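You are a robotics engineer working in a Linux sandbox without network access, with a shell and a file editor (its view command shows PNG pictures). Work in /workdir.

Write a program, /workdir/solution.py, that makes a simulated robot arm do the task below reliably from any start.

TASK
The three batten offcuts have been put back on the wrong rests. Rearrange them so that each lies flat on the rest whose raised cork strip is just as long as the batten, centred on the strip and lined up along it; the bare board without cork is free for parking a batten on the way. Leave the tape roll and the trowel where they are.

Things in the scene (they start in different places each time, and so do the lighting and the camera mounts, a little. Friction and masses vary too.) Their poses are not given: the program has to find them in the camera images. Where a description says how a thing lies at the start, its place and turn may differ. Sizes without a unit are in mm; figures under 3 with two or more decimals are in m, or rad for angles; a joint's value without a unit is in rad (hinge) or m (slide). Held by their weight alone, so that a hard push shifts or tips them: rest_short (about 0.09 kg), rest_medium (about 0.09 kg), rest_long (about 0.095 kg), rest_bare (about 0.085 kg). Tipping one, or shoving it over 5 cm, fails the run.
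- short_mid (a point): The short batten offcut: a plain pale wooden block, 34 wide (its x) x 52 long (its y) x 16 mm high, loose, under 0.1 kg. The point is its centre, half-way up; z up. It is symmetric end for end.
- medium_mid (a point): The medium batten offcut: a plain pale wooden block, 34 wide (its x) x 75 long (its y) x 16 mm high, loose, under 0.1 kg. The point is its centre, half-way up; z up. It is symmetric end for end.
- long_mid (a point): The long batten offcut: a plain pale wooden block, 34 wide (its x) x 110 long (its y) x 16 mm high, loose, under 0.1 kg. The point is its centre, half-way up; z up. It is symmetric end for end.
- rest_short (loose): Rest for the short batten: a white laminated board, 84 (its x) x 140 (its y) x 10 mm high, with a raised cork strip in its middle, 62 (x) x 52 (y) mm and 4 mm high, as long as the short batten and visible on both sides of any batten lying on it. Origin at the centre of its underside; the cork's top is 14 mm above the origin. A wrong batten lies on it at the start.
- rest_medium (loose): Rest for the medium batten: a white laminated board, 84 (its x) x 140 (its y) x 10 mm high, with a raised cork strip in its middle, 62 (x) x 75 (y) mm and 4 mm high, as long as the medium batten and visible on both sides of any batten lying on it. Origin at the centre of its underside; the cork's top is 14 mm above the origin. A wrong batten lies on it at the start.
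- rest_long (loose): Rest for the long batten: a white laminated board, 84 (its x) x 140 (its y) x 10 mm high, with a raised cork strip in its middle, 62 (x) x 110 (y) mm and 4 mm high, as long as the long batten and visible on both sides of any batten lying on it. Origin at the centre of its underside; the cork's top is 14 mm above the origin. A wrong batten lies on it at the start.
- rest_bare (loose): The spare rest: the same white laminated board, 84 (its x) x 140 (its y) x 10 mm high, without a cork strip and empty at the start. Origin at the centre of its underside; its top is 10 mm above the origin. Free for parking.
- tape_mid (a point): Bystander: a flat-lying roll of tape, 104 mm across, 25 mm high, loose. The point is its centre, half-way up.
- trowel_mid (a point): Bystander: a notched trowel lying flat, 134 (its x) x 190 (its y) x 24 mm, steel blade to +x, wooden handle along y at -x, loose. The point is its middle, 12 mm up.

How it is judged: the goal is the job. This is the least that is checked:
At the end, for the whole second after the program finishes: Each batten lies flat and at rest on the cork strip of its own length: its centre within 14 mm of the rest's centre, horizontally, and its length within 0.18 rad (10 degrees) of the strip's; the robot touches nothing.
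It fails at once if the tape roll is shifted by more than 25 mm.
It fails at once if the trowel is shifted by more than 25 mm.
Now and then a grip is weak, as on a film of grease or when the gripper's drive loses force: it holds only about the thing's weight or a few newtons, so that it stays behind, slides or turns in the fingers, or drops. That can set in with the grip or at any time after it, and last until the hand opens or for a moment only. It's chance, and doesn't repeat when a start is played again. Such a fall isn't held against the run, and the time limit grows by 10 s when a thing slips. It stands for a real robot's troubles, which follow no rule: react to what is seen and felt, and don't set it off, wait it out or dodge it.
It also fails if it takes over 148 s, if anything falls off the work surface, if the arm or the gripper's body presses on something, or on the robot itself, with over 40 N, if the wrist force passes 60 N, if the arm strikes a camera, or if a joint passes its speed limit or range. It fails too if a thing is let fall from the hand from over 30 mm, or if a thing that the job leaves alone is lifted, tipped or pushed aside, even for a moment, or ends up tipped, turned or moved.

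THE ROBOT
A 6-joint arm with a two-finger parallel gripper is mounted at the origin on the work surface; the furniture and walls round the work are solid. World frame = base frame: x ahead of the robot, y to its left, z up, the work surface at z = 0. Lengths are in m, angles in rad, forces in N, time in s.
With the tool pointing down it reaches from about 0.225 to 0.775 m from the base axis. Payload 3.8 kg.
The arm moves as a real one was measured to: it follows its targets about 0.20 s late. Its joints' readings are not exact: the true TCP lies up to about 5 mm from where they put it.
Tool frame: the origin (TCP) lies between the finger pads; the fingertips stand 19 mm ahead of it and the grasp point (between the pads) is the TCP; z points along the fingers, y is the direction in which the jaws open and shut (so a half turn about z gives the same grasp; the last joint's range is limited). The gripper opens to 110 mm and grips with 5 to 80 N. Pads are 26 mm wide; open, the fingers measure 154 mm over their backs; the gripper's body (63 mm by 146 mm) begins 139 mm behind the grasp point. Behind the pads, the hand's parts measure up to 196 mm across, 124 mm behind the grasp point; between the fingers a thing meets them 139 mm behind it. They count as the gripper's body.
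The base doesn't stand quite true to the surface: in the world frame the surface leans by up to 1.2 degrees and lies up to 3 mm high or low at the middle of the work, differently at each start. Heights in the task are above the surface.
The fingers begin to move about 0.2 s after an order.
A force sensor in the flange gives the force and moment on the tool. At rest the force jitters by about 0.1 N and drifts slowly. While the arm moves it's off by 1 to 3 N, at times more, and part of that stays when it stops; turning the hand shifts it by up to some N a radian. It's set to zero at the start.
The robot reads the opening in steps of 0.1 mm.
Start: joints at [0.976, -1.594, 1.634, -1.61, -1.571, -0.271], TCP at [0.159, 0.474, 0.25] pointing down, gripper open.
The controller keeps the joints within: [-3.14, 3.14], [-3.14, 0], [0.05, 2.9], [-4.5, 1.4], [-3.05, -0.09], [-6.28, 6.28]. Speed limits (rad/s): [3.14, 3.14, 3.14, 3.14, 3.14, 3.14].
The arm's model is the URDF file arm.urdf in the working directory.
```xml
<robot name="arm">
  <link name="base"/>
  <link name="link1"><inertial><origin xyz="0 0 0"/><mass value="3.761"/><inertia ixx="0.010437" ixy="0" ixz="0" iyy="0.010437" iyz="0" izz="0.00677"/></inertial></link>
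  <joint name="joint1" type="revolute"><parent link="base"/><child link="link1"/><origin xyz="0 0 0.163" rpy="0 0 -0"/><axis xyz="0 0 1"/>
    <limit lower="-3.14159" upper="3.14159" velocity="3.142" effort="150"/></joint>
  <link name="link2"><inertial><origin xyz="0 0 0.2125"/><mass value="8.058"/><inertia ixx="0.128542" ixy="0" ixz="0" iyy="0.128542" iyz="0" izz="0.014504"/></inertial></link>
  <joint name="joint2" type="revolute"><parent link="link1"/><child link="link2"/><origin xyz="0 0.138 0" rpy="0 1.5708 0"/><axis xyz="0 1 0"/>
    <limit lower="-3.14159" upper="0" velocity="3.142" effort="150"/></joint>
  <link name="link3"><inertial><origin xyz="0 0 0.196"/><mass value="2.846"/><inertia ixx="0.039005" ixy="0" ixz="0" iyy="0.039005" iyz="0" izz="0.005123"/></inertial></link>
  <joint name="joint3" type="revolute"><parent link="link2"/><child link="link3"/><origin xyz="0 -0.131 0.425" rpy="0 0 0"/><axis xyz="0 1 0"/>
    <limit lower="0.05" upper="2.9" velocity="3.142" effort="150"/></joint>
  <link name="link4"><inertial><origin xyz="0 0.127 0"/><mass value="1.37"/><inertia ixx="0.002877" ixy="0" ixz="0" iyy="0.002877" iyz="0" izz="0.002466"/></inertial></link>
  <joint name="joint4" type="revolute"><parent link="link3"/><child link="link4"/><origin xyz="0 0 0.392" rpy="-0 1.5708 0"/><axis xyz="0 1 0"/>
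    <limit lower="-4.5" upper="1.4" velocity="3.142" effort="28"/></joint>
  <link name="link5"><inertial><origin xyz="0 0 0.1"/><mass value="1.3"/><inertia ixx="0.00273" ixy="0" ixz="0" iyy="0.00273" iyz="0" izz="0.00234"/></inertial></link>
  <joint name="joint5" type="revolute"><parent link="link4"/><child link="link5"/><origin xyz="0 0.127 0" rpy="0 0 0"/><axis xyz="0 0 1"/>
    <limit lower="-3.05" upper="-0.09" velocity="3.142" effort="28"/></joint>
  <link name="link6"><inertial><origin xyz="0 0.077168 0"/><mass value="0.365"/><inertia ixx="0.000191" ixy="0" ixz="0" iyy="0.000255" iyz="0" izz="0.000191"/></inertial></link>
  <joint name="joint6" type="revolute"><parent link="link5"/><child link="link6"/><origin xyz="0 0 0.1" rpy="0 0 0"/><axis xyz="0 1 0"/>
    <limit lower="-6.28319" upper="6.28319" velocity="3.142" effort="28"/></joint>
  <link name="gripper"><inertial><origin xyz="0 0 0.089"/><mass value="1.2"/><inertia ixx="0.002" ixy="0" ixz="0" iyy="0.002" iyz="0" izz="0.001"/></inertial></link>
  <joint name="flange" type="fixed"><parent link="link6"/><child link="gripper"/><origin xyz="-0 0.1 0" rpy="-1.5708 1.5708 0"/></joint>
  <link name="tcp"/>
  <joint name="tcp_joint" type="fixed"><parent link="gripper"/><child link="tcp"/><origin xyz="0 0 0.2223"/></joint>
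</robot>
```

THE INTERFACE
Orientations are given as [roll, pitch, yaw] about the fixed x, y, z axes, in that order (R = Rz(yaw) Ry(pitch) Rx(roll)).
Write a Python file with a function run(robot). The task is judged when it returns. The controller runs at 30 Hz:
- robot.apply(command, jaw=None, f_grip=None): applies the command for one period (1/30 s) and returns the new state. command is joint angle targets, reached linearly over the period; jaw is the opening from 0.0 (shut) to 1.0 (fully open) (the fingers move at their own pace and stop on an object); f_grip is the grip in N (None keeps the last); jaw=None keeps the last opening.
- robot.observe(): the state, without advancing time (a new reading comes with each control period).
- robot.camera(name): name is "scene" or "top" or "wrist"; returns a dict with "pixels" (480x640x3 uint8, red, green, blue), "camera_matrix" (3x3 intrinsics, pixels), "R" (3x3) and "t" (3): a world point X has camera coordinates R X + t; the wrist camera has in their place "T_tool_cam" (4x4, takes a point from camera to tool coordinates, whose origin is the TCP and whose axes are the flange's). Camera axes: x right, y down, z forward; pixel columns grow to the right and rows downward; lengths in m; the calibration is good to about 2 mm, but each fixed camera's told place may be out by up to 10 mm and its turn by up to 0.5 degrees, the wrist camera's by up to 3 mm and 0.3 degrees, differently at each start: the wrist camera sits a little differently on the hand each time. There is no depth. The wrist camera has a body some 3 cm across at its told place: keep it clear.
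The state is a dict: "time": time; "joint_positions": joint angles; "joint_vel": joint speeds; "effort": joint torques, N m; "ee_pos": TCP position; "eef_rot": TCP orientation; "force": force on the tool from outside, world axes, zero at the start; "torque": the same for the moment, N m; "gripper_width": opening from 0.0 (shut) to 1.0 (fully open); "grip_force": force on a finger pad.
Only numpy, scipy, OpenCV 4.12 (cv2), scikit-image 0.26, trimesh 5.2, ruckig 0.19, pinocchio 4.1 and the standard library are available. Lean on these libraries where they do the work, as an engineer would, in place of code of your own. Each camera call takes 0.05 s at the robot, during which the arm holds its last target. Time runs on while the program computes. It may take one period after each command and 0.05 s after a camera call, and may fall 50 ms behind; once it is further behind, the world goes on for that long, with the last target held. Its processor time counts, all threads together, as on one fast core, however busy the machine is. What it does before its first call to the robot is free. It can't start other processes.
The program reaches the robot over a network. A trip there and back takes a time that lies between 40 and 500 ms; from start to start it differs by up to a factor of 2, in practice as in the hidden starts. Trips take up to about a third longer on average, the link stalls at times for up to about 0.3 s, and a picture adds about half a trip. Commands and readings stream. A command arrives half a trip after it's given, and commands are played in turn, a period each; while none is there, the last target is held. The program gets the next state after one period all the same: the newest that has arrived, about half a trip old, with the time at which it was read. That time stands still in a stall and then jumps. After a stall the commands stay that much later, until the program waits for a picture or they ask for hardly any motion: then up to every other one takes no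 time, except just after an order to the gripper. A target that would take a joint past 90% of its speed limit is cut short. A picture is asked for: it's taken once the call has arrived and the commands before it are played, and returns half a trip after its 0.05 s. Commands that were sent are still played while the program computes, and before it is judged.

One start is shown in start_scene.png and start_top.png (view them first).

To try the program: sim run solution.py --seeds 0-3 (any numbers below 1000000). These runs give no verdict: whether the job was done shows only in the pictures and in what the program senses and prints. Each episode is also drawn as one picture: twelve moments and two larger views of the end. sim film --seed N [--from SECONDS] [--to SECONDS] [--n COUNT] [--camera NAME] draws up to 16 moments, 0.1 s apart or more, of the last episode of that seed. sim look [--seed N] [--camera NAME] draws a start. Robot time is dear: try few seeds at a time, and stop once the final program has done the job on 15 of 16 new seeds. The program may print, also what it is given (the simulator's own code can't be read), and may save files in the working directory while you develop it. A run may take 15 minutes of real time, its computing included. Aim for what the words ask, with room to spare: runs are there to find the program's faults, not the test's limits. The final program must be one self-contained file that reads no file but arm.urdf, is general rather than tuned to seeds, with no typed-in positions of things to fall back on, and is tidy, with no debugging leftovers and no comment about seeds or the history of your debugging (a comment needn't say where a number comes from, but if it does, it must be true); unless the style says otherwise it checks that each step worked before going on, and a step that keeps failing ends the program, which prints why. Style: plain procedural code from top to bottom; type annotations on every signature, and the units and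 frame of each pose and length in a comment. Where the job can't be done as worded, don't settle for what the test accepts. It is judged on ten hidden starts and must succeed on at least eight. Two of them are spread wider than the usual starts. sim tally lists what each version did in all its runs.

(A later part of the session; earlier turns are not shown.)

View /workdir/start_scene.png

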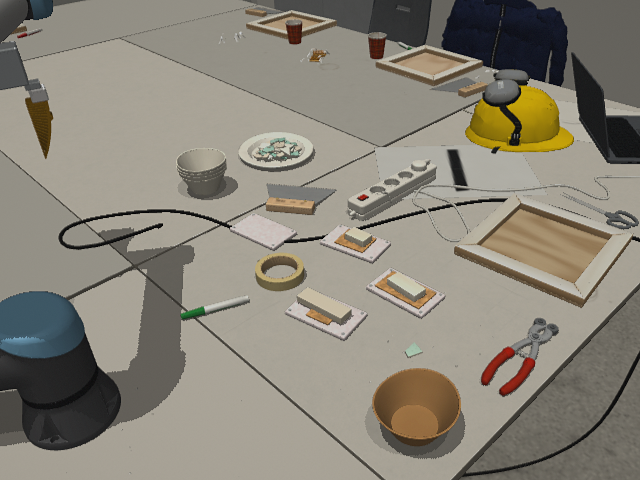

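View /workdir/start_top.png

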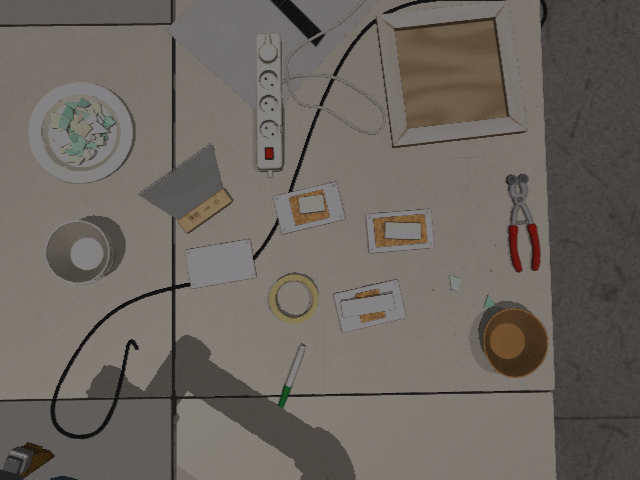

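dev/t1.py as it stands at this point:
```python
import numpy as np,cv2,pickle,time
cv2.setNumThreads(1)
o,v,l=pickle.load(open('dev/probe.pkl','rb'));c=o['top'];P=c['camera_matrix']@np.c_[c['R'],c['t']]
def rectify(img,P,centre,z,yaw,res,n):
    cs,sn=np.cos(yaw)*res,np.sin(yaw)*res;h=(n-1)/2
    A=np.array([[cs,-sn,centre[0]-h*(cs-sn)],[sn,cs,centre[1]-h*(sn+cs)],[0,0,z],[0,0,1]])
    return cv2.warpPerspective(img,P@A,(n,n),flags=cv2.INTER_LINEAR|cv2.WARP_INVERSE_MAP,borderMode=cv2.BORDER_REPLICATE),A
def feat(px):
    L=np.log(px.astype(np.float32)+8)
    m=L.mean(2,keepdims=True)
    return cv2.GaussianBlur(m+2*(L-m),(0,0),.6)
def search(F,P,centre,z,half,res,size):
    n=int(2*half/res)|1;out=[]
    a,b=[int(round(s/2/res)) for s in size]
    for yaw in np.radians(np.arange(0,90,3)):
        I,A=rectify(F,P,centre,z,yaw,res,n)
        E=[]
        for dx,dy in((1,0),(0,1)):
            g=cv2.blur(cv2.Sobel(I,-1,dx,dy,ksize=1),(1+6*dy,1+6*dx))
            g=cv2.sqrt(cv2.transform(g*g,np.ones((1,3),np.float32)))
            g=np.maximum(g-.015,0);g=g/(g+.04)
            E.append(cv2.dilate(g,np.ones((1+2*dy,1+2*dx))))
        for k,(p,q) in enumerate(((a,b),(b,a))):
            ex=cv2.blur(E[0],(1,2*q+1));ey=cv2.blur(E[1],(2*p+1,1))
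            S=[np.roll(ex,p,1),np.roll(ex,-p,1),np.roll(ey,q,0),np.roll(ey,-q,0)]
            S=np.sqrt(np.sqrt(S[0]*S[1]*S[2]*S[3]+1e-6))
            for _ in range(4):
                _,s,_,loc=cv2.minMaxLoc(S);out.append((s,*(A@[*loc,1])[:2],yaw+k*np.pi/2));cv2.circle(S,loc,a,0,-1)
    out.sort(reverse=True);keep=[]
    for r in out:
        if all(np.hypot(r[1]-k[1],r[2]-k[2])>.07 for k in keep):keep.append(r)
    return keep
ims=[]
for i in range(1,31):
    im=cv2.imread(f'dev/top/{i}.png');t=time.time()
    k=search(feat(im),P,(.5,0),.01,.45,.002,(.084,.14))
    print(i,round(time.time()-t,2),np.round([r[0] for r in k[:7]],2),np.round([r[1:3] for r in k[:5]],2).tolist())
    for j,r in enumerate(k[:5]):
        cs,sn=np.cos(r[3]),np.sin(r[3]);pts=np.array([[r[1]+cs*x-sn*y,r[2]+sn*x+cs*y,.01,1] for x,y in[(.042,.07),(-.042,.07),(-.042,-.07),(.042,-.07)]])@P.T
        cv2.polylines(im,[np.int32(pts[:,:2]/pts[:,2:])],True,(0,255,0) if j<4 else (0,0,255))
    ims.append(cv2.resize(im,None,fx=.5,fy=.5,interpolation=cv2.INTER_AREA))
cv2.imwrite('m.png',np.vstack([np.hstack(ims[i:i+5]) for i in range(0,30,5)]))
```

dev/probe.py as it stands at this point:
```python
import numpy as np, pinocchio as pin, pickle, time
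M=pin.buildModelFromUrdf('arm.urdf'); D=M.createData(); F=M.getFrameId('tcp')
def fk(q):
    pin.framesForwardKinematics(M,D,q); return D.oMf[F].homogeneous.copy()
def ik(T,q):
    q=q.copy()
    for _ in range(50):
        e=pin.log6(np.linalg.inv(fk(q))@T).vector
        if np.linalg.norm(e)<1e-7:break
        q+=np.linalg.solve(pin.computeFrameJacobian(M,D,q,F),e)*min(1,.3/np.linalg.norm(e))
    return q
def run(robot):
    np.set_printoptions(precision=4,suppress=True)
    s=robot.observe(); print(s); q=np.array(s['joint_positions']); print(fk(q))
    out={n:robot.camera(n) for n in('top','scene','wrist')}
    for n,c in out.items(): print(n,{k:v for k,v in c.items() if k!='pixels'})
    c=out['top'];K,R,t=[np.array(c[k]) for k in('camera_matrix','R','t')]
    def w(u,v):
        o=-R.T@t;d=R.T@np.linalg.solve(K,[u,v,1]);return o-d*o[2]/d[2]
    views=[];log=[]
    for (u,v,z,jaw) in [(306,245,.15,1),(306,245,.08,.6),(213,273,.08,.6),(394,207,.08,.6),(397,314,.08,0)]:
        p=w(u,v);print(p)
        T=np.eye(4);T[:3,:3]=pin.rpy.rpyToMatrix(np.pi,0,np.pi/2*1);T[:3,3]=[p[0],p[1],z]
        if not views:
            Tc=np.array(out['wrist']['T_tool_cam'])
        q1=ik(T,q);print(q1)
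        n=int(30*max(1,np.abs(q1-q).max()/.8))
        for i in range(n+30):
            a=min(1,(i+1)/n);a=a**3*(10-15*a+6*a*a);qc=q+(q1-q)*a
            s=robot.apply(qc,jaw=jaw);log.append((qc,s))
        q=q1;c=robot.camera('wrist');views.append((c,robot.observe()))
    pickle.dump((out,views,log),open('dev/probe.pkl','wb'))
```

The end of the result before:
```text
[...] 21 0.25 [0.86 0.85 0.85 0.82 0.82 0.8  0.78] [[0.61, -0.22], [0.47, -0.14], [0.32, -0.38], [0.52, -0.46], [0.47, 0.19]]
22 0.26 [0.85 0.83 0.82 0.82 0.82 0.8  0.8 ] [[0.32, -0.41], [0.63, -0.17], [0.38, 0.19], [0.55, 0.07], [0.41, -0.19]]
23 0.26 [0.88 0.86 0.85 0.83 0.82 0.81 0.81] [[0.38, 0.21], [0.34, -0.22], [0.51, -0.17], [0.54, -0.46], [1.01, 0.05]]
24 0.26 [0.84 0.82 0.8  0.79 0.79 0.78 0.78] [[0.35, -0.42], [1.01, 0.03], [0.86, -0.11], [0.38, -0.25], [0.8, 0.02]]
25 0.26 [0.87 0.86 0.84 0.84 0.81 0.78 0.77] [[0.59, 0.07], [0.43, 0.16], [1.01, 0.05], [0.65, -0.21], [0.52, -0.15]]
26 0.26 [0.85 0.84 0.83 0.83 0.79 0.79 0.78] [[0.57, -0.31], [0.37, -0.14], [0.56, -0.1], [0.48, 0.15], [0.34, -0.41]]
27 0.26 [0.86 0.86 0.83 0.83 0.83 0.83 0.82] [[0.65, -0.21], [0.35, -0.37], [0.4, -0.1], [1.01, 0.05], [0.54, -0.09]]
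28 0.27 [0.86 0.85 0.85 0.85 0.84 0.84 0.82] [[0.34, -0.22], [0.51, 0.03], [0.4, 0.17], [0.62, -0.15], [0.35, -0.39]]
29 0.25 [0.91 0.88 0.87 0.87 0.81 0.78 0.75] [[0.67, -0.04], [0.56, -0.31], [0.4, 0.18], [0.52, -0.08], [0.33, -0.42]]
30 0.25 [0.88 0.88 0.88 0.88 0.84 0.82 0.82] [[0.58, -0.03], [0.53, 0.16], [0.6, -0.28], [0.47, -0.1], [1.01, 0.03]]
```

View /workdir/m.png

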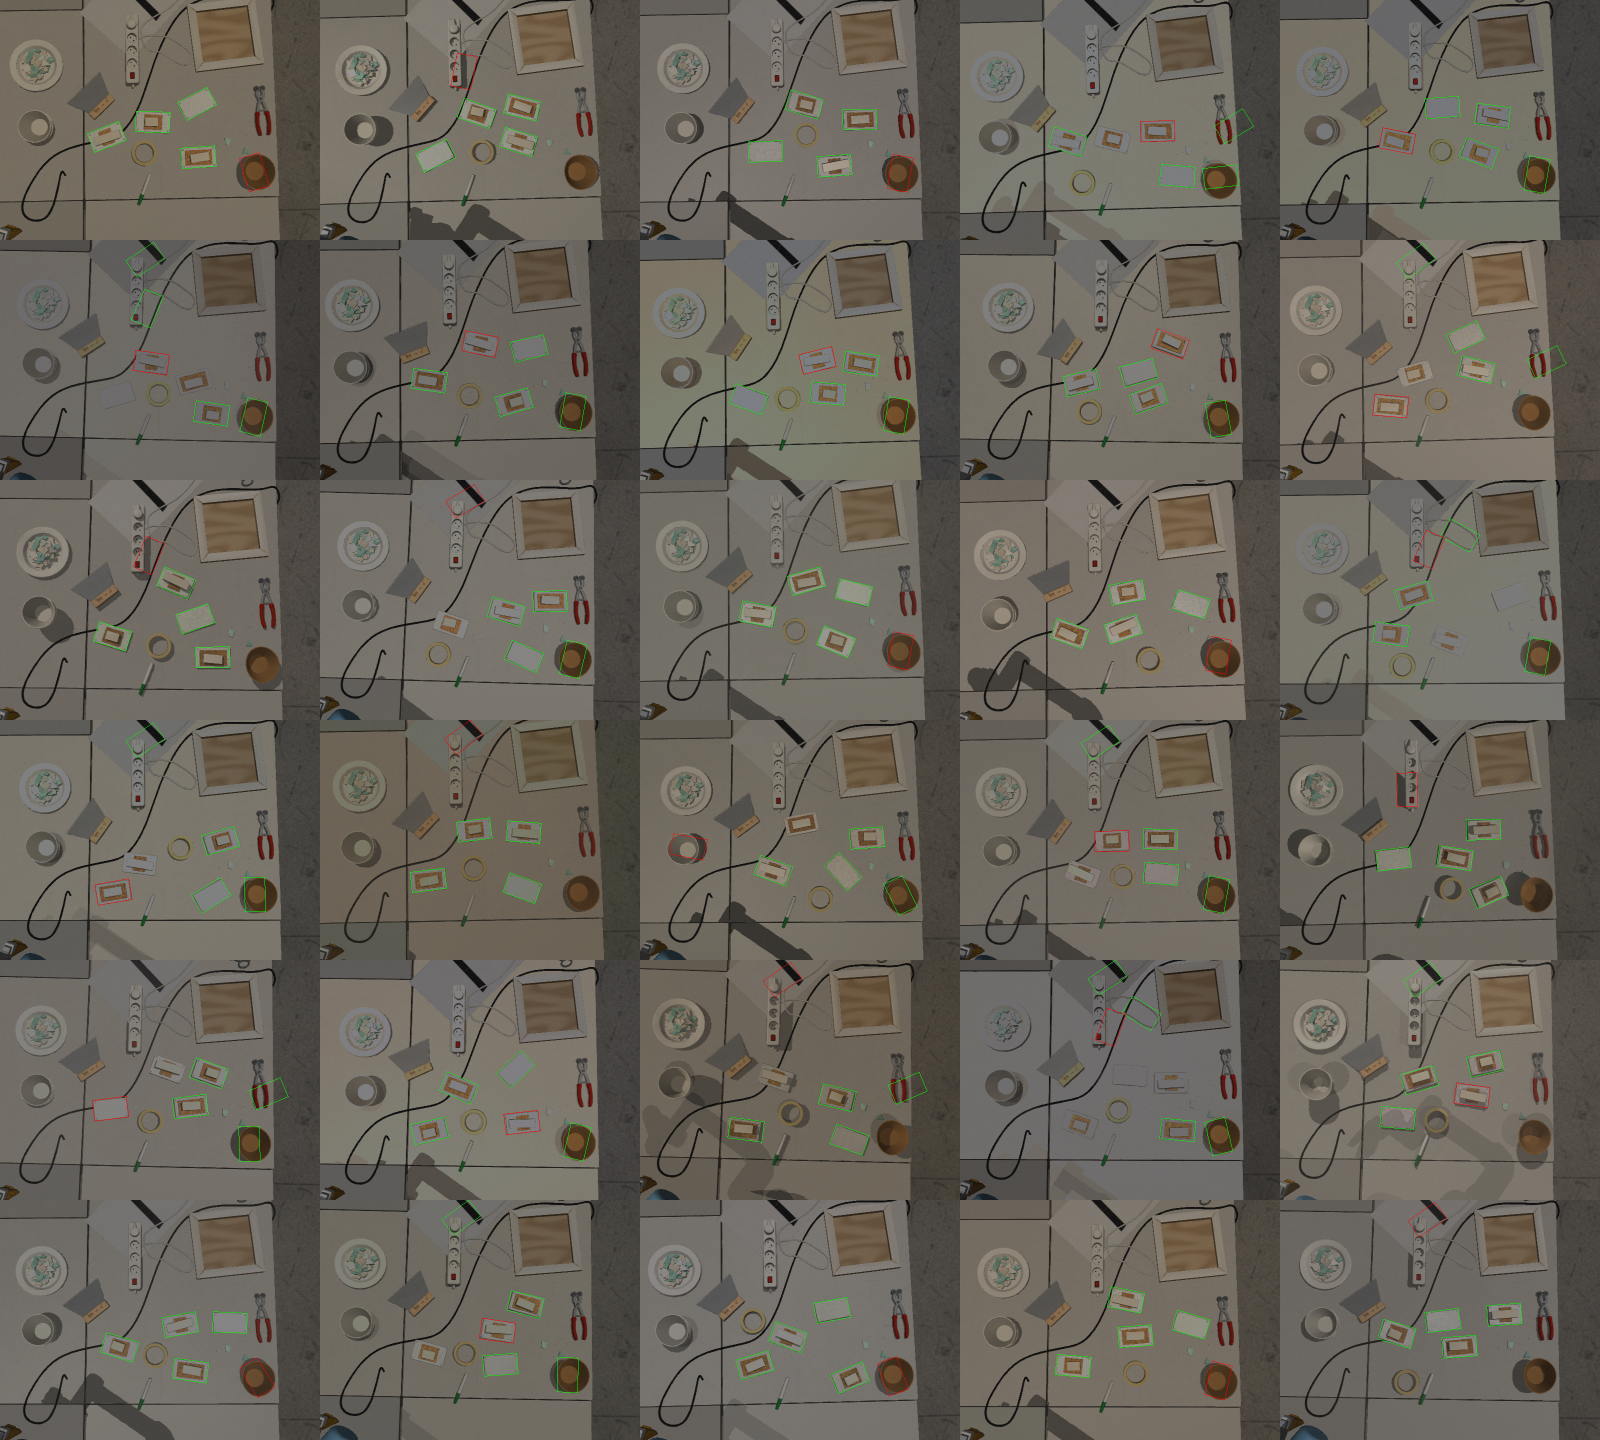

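```bash
cd /workdir; python - <<'E'
s=open('dev/t1.py').read()
a=s.index("        E=[]");b=s.index("        for k,(p,q)")
s=s[:a]+'''        E=[];one=np.ones((1,3),np.float32)/3
        G=[cv2.Sobel(I,-1,1,0,ksize=3,scale=1/8),cv2.Sobel(I,-1,0,1,ksize=3,scale=1/8)]
        for i,win in enumerate(((1,5),(5,1))):
            gn,gt=[cv2.blur(G[j],win) for j in(i,1-i)]
            nn,tt=[cv2.blur(cv2.transform(g*g,one),(3,3)) for g in(gn,gt)]
            E.append(np.maximum(nn-8*tt,0)/(nn+.006**2))
'''+s[b:]
s=s.replace("np.round([r[1:3] for r in k[:5]],2).tolist()","")
open('dev/t1.py','w').write(s)
E
python dev/t1.py
```

View /workdir/m.png

```text
1 0.3 [0.86 0.81 0.75 0.71 0.39 0.38 0.37]
2 0.29 [0.85 0.84 0.82 0.79 0.37 0.37 0.37]
3 0.28 [0.81 0.78 0.7  0.67 0.46 0.39 0.36]
4 0.28 [0.79 0.78 0.74 0.7  0.42 0.38 0.37]
5 0.28 [0.79 0.75 0.75 0.54 0.43 0.39 0.38]
6 0.28 [0.73 0.73 0.72 0.54 0.45 0.42 0.41]
7 0.28 [0.84 0.83 0.81 0.7  0.45 0.42 0.41]
8 0.28 [0.81 0.8  0.75 0.73 0.42 0.4  0.39]
9 0.28 [0.81 0.79 0.78 0.72 0.43 0.36 0.33]
10 0.26 [0.81 0.74 0.71 0.62 0.39 0.39 0.39]
11 0.27 [0.86 0.84 0.79 0.73 0.4  0.4  0.38]
12 0.28 [0.81 0.79 0.76 0.69 0.5  0.4  0.39]
13 0.28 [0.87 0.86 0.81 0.8  0.4  0.35 0.34]
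14 0.27 [0.86 0.86 0.84 0.75 0.39 0.38 0.36]
15 0.27 [0.8  0.77 0.71 0.65 0.48 0.39 0.36]
16 0.29 [0.79 0.77 0.75 0.65 0.55 0.39 0.37]
17 0.28 [0.86 0.79 0.78 0.7  0.41 0.38 0.38]
18 0.26 [0.82 0.7  0.64 0.6  0.47 0.35 0.35]
19 0.28 [0.74 0.69 0.66 0.54 0.4  0.39 0.38]
20 0.28 [0.84 0.8  0.78 0.72 0.43 0.41 0.4 ]
21 0.28 [0.79 0.77 0.69 0.56 0.51 0.4  0.39]
22 0.28 [0.81 0.78 0.73 0.69 0.42 0.41 0.41]
23 0.29 [0.83 0.8  0.72 0.69 0.46 0.45 0.43]
24 0.29 [0.77 0.77 0.66 0.61 0.47 0.38 0.37]
25 0.3 [0.82 0.77 0.76 0.73 0.43 0.41 0.38]
26 0.29 [0.84 0.82 0.76 0.7  0.39 0.37 0.35]
27 0.29 [0.8  0.77 0.74 0.71 0.46 0.4  0.37]
28 0.29 [0.85 0.83 0.82 0.8  0.48 0.4  0.39]
29 0.3 [0.84 0.82 0.76 0.67 0.36 0.36 0.35]
30 0.32 [0.76 0.74 0.74 0.71 0.42 0.38 0.37]
```

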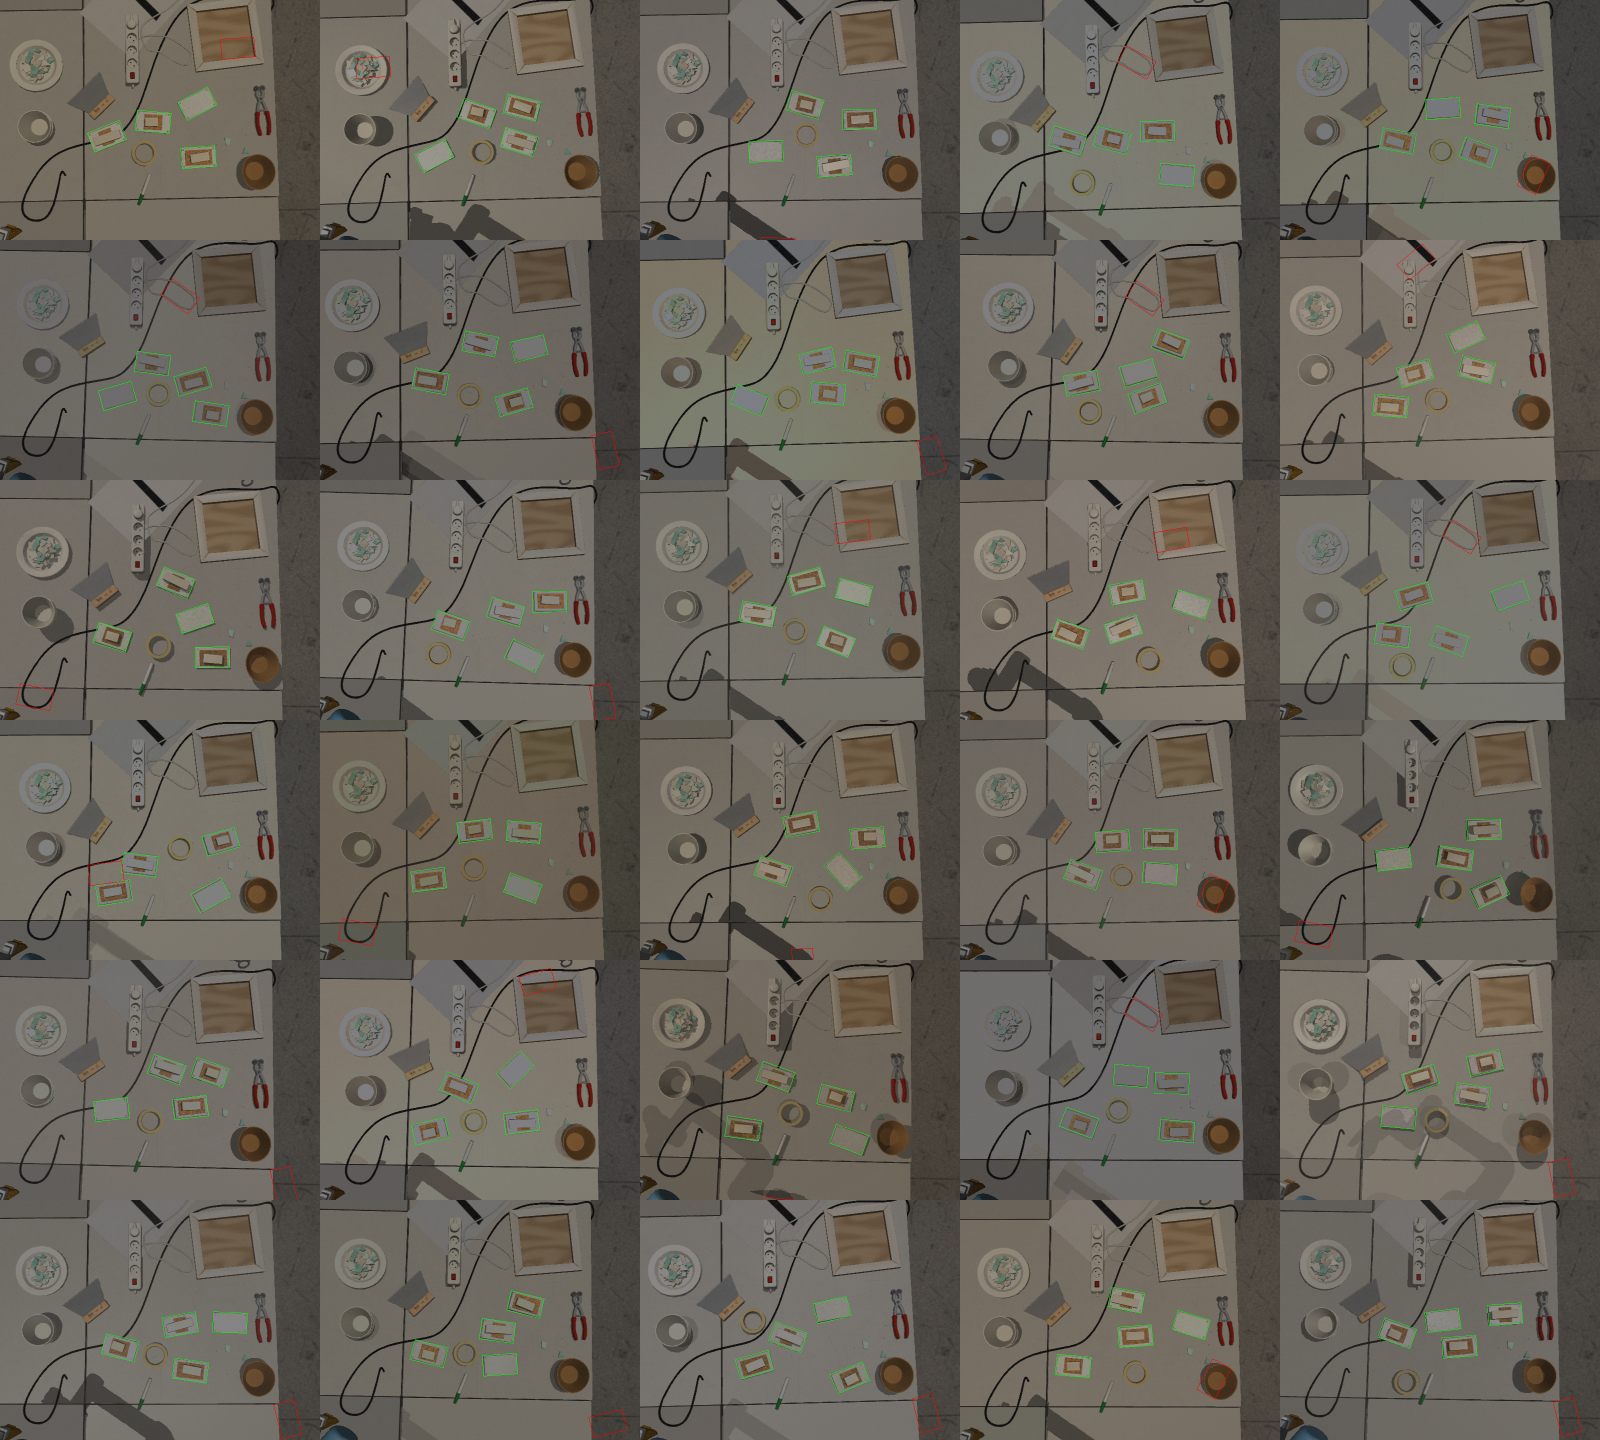

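```bash
cd /workdir; python - <<'E'
s=open('dev/t1.py').read()
fn=s[s.index('def rectify'):s.index('ims=[]')]
p=open('dev/probe.py').read()
open('dev/probe2.py','w').write(p[:p.index('def run')]+'import cv2,glob\ncv2.setNumThreads(1)\n'+fn+'''
def run(robot):
    s=robot.observe(); q=np.array(s['joint_positions']);log=[]
    c=robot.camera('top');P=c['camera_matrix']@np.c_[c['R'],c['t']];F=feat(c['pixels'])
    K=search(F,P,(.5,0),.01,.4,.002,(.084,.14))[:4]
    def ch(k):
        I,_=rectify(F,P,k[1:3],.01,k[3],.002,27);return (I[...,0]-I[...,2]).mean()
    K.sort(key=ch,reverse=True)
    def go(T,jaw=1,tmin=.8):
        nonlocal q
        q1=ik(T,q);n=int(30*max(tmin,np.abs(q1-q).max()/.8))
        for i in range(n+60):
            a=min(1,(i+1)/n);a=a**3*(10-15*a+6*a*a);qc=q+(q1-q)*a
            s=robot.apply(qc,jaw=jaw)
            if i>n and np.abs(s['joint_positions']-q1).max()<3e-4:break
        q=q1;return s
    def pose(k,z,dx):
        yaw=(k[3]+np.pi/2)%np.pi-np.pi
        T=np.eye(4);T[:3,:3]=pin.rpy.rpyToMatrix(np.pi,0,yaw);T[:3,3]=[k[1],k[2],z];T[:3,3]+=T[:3,0]*dx;return T
    views=[]
    for k in K:
        for dx in(.075,0):
            s=go(pose(k,.09,dx));views.append((robot.camera('wrist'),fk(s['joint_positions']),k))
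    s=go(pose(k,.042,0),.45)
    for _ in range(10):s=robot.apply(q)
    views.append((robot.camera('wrist'),fk(s['joint_positions']),k))
    f0=s['force'][2];z=.042;hit=0
    for i in range(240):
        if s['force'][2]-f0>2 and not hit:hit=i
        z+=.0003 if hit else -.003/30
        q=ik(pose(k,z,0),q);s=robot.apply(q);log.append((s['time'],z,s['ee_pos'][2],s['force'][2]-f0))
        if hit and i>hit+20:break
    print(np.round(log[-32::2],4))
    pickle.dump((c,views,log),open('dev/s%d.pkl'%len(glob.glob('dev/s*.pkl')),'wb'))
''')
E
for s in 6 20 24; do sim run dev/probe2.py --seeds $s; done; python -c "
import cv2,numpy as np,pickle
R=[]
for i in range(3):
  c,v,l=pickle.load(open(f'dev/s{i}.pkl','rb'))
  I=[x[0]['pixels'][:400,180:460,::-1] for x in v[:8]]
  R.append(np.hstack(I))
cv2.imwrite('m.png',np.vstack(R))"
```

View /workdir/m.png

```text
seed 6: ran (26.02 s, 0.25 s of it while the program computed)
  peaks (forces smoothed over 0.04 s; joint_speed as a share of its limit): {'wrist_N': 10.73, 'joint_speed': 0.47}
  printed:
    [[23.3417  0.0301  0.0317 -0.0345]
     [23.4167  0.0299  0.0315  0.1294]
     [23.4833  0.0297  0.0313  0.1226]
     [23.55    0.0295  0.0311  0.4851]
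     [23.6167  0.0293  0.0309  1.0836]
     [23.6833  0.0295  0.0308  2.5619]
     [23.75    0.0301  0.0306  3.4484]
     [23.8167  0.0307  0.0305  4.9201]
     [23.8917  0.0313  0.0303  5.9045]
     [23.9583  0.0319  0.0302  7.3766]
     [24.025   0.0325  0.0301  9.2311]
     [24.0833  0.0331  0.03   10.5209]
     [24.1583  0.0337  0.0301  9.3786]
     [24.225   0.0343  0.0303  6.5186]
     [24.2917  0.0349  0.0306  3.302 ]
     [24.35    0.0355  0.0309  0.7819]]
seed 6 drawn, picture: /workdir/pics/film_2_6.png
1 run
seed 20: ran (28.36 s, 0.31 s of it while the program computed)
  peaks (forces smoothed over 0.04 s; joint_speed as a share of its limit): {'wrist_N': 8.25, 'joint_speed': 0.46}
  printed:
    [[ 2.58167e+01  2.33000e-02  2.45000e-02 -7.66000e-02]
     [ 2.58833e+01  2.31000e-02  2.43000e-02 -1.89600e-01]
     [ 2.59583e+01  2.29000e-02  2.41000e-02  1.62200e-01]
     [ 2.60250e+01  2.27000e-02  2.39000e-02  6.20700e-01]
     [ 2.60833e+01  2.25000e-02  2.38000e-02  1.45020e+00]
     [ 2.61583e+01  2.27000e-02  2.36000e-02  3.24120e+00]
     [ 2.62250e+01  2.33000e-02  2.35000e-02  4.77860e+00]
     [ 2.62917e+01  2.39000e-02  2.34000e-02  6.06230e+00]
     [ 2.63500e+01  2.45000e-02  2.33000e-02  7.42840e+00]
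     [ 2.64167e+01  2.51000e-02  2.32000e-02  8.72250e+00]
     [ 2.64917e+01  2.57000e-02  2.33000e-02  7.23290e+00]
     [ 2.65583e+01  2.63000e-02  2.35000e-02  4.29530e+00]
     [ 2.66250e+01  2.69000e-02  2.38000e-02  1.30000e+00]
     [ 2.66917e+01  2.75000e-02  2.41000e-02  6.88200e-01]
     [ 2.67583e+01  2.81000e-02  2.46000e-02  3.17800e-01]
     [ 2.68167e+01  2.87000e-02  2.51000e-02  2.07500e-01]]
seed 20 drawn, picture: /workdir/pics/film_3_20.png
1 run
seed 24: stopped at 6.51 s: the arm or the gripper's body pressed on something with over 40 N (6.51 s, 0.27 s of it while the program computed)
  peaks (forces smoothed over 0.04 s; joint_speed as a share of its limit): {'wrist_N': 45.23, 'joint_speed': 0.36}
seed 24 drawn, picture: /workdir/pics/film_4_24.png
1 run
Traceback (most recent call last):
  File "<string>", line 5, in <module>
    c,v,l=pickle.load(open(f'dev/s{i}.pkl','rb'))
                      ~~~~^^^^^^^^^^^^^^^^^^^^^^
FileNotFoundError: [Errno 2] No such file or directory: 'dev/s2.pkl'
```

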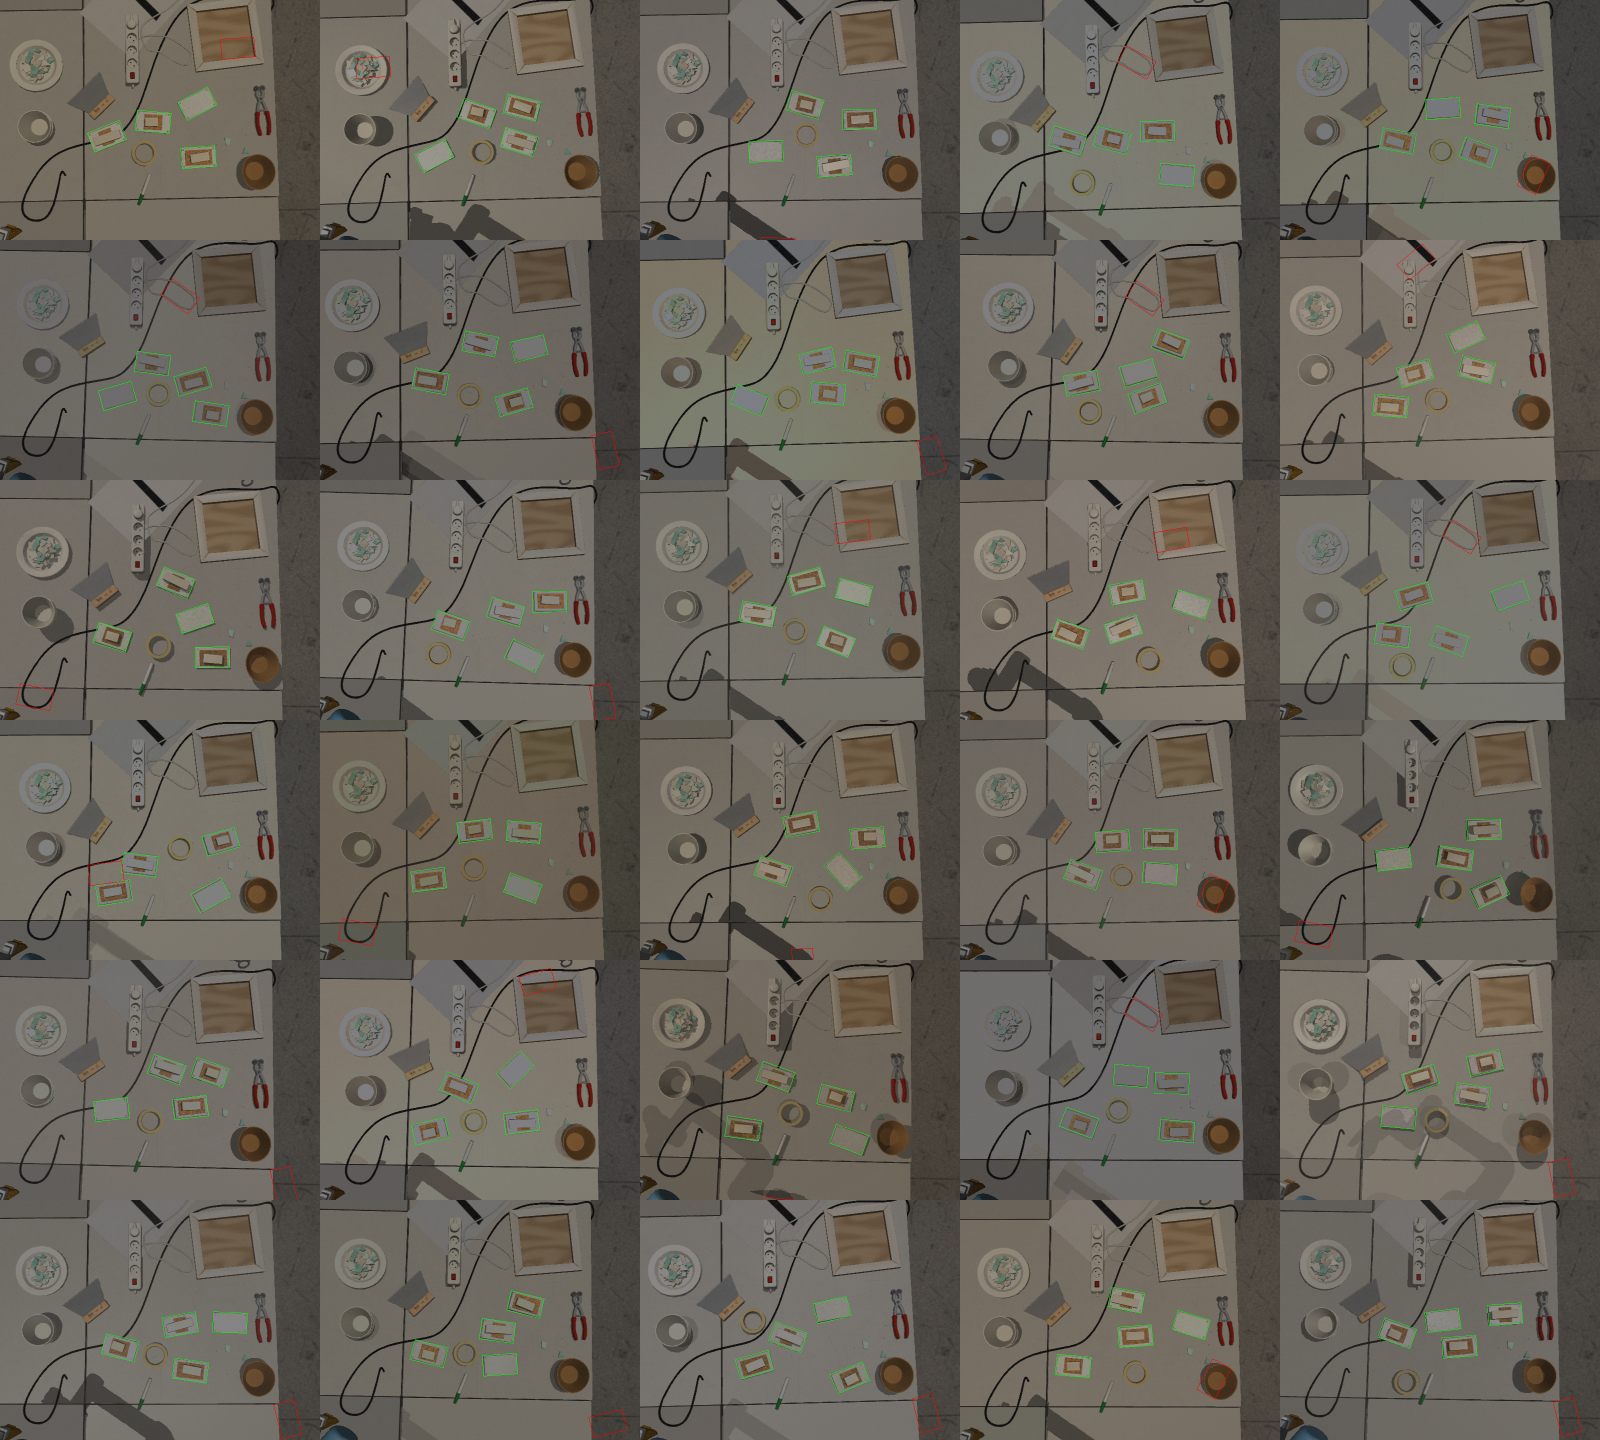

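View /workdir/pics/film_4_24.png

```bash
cd /workdir; python -c "
import cv2,numpy as np,pickle
R=[]
for i in range(2):
  c,v,l=pickle.load(open(f'dev/s{i}.pkl','rb'))
  I=[x[0]['pixels'][:400,140:500,::-1] for x in v[:8]]
  R+=[np.hstack(I[:4]),np.hstack(I[4:])]
cv2.imwrite('m.png',np.vstack(R))"
```

View /workdir/m.png

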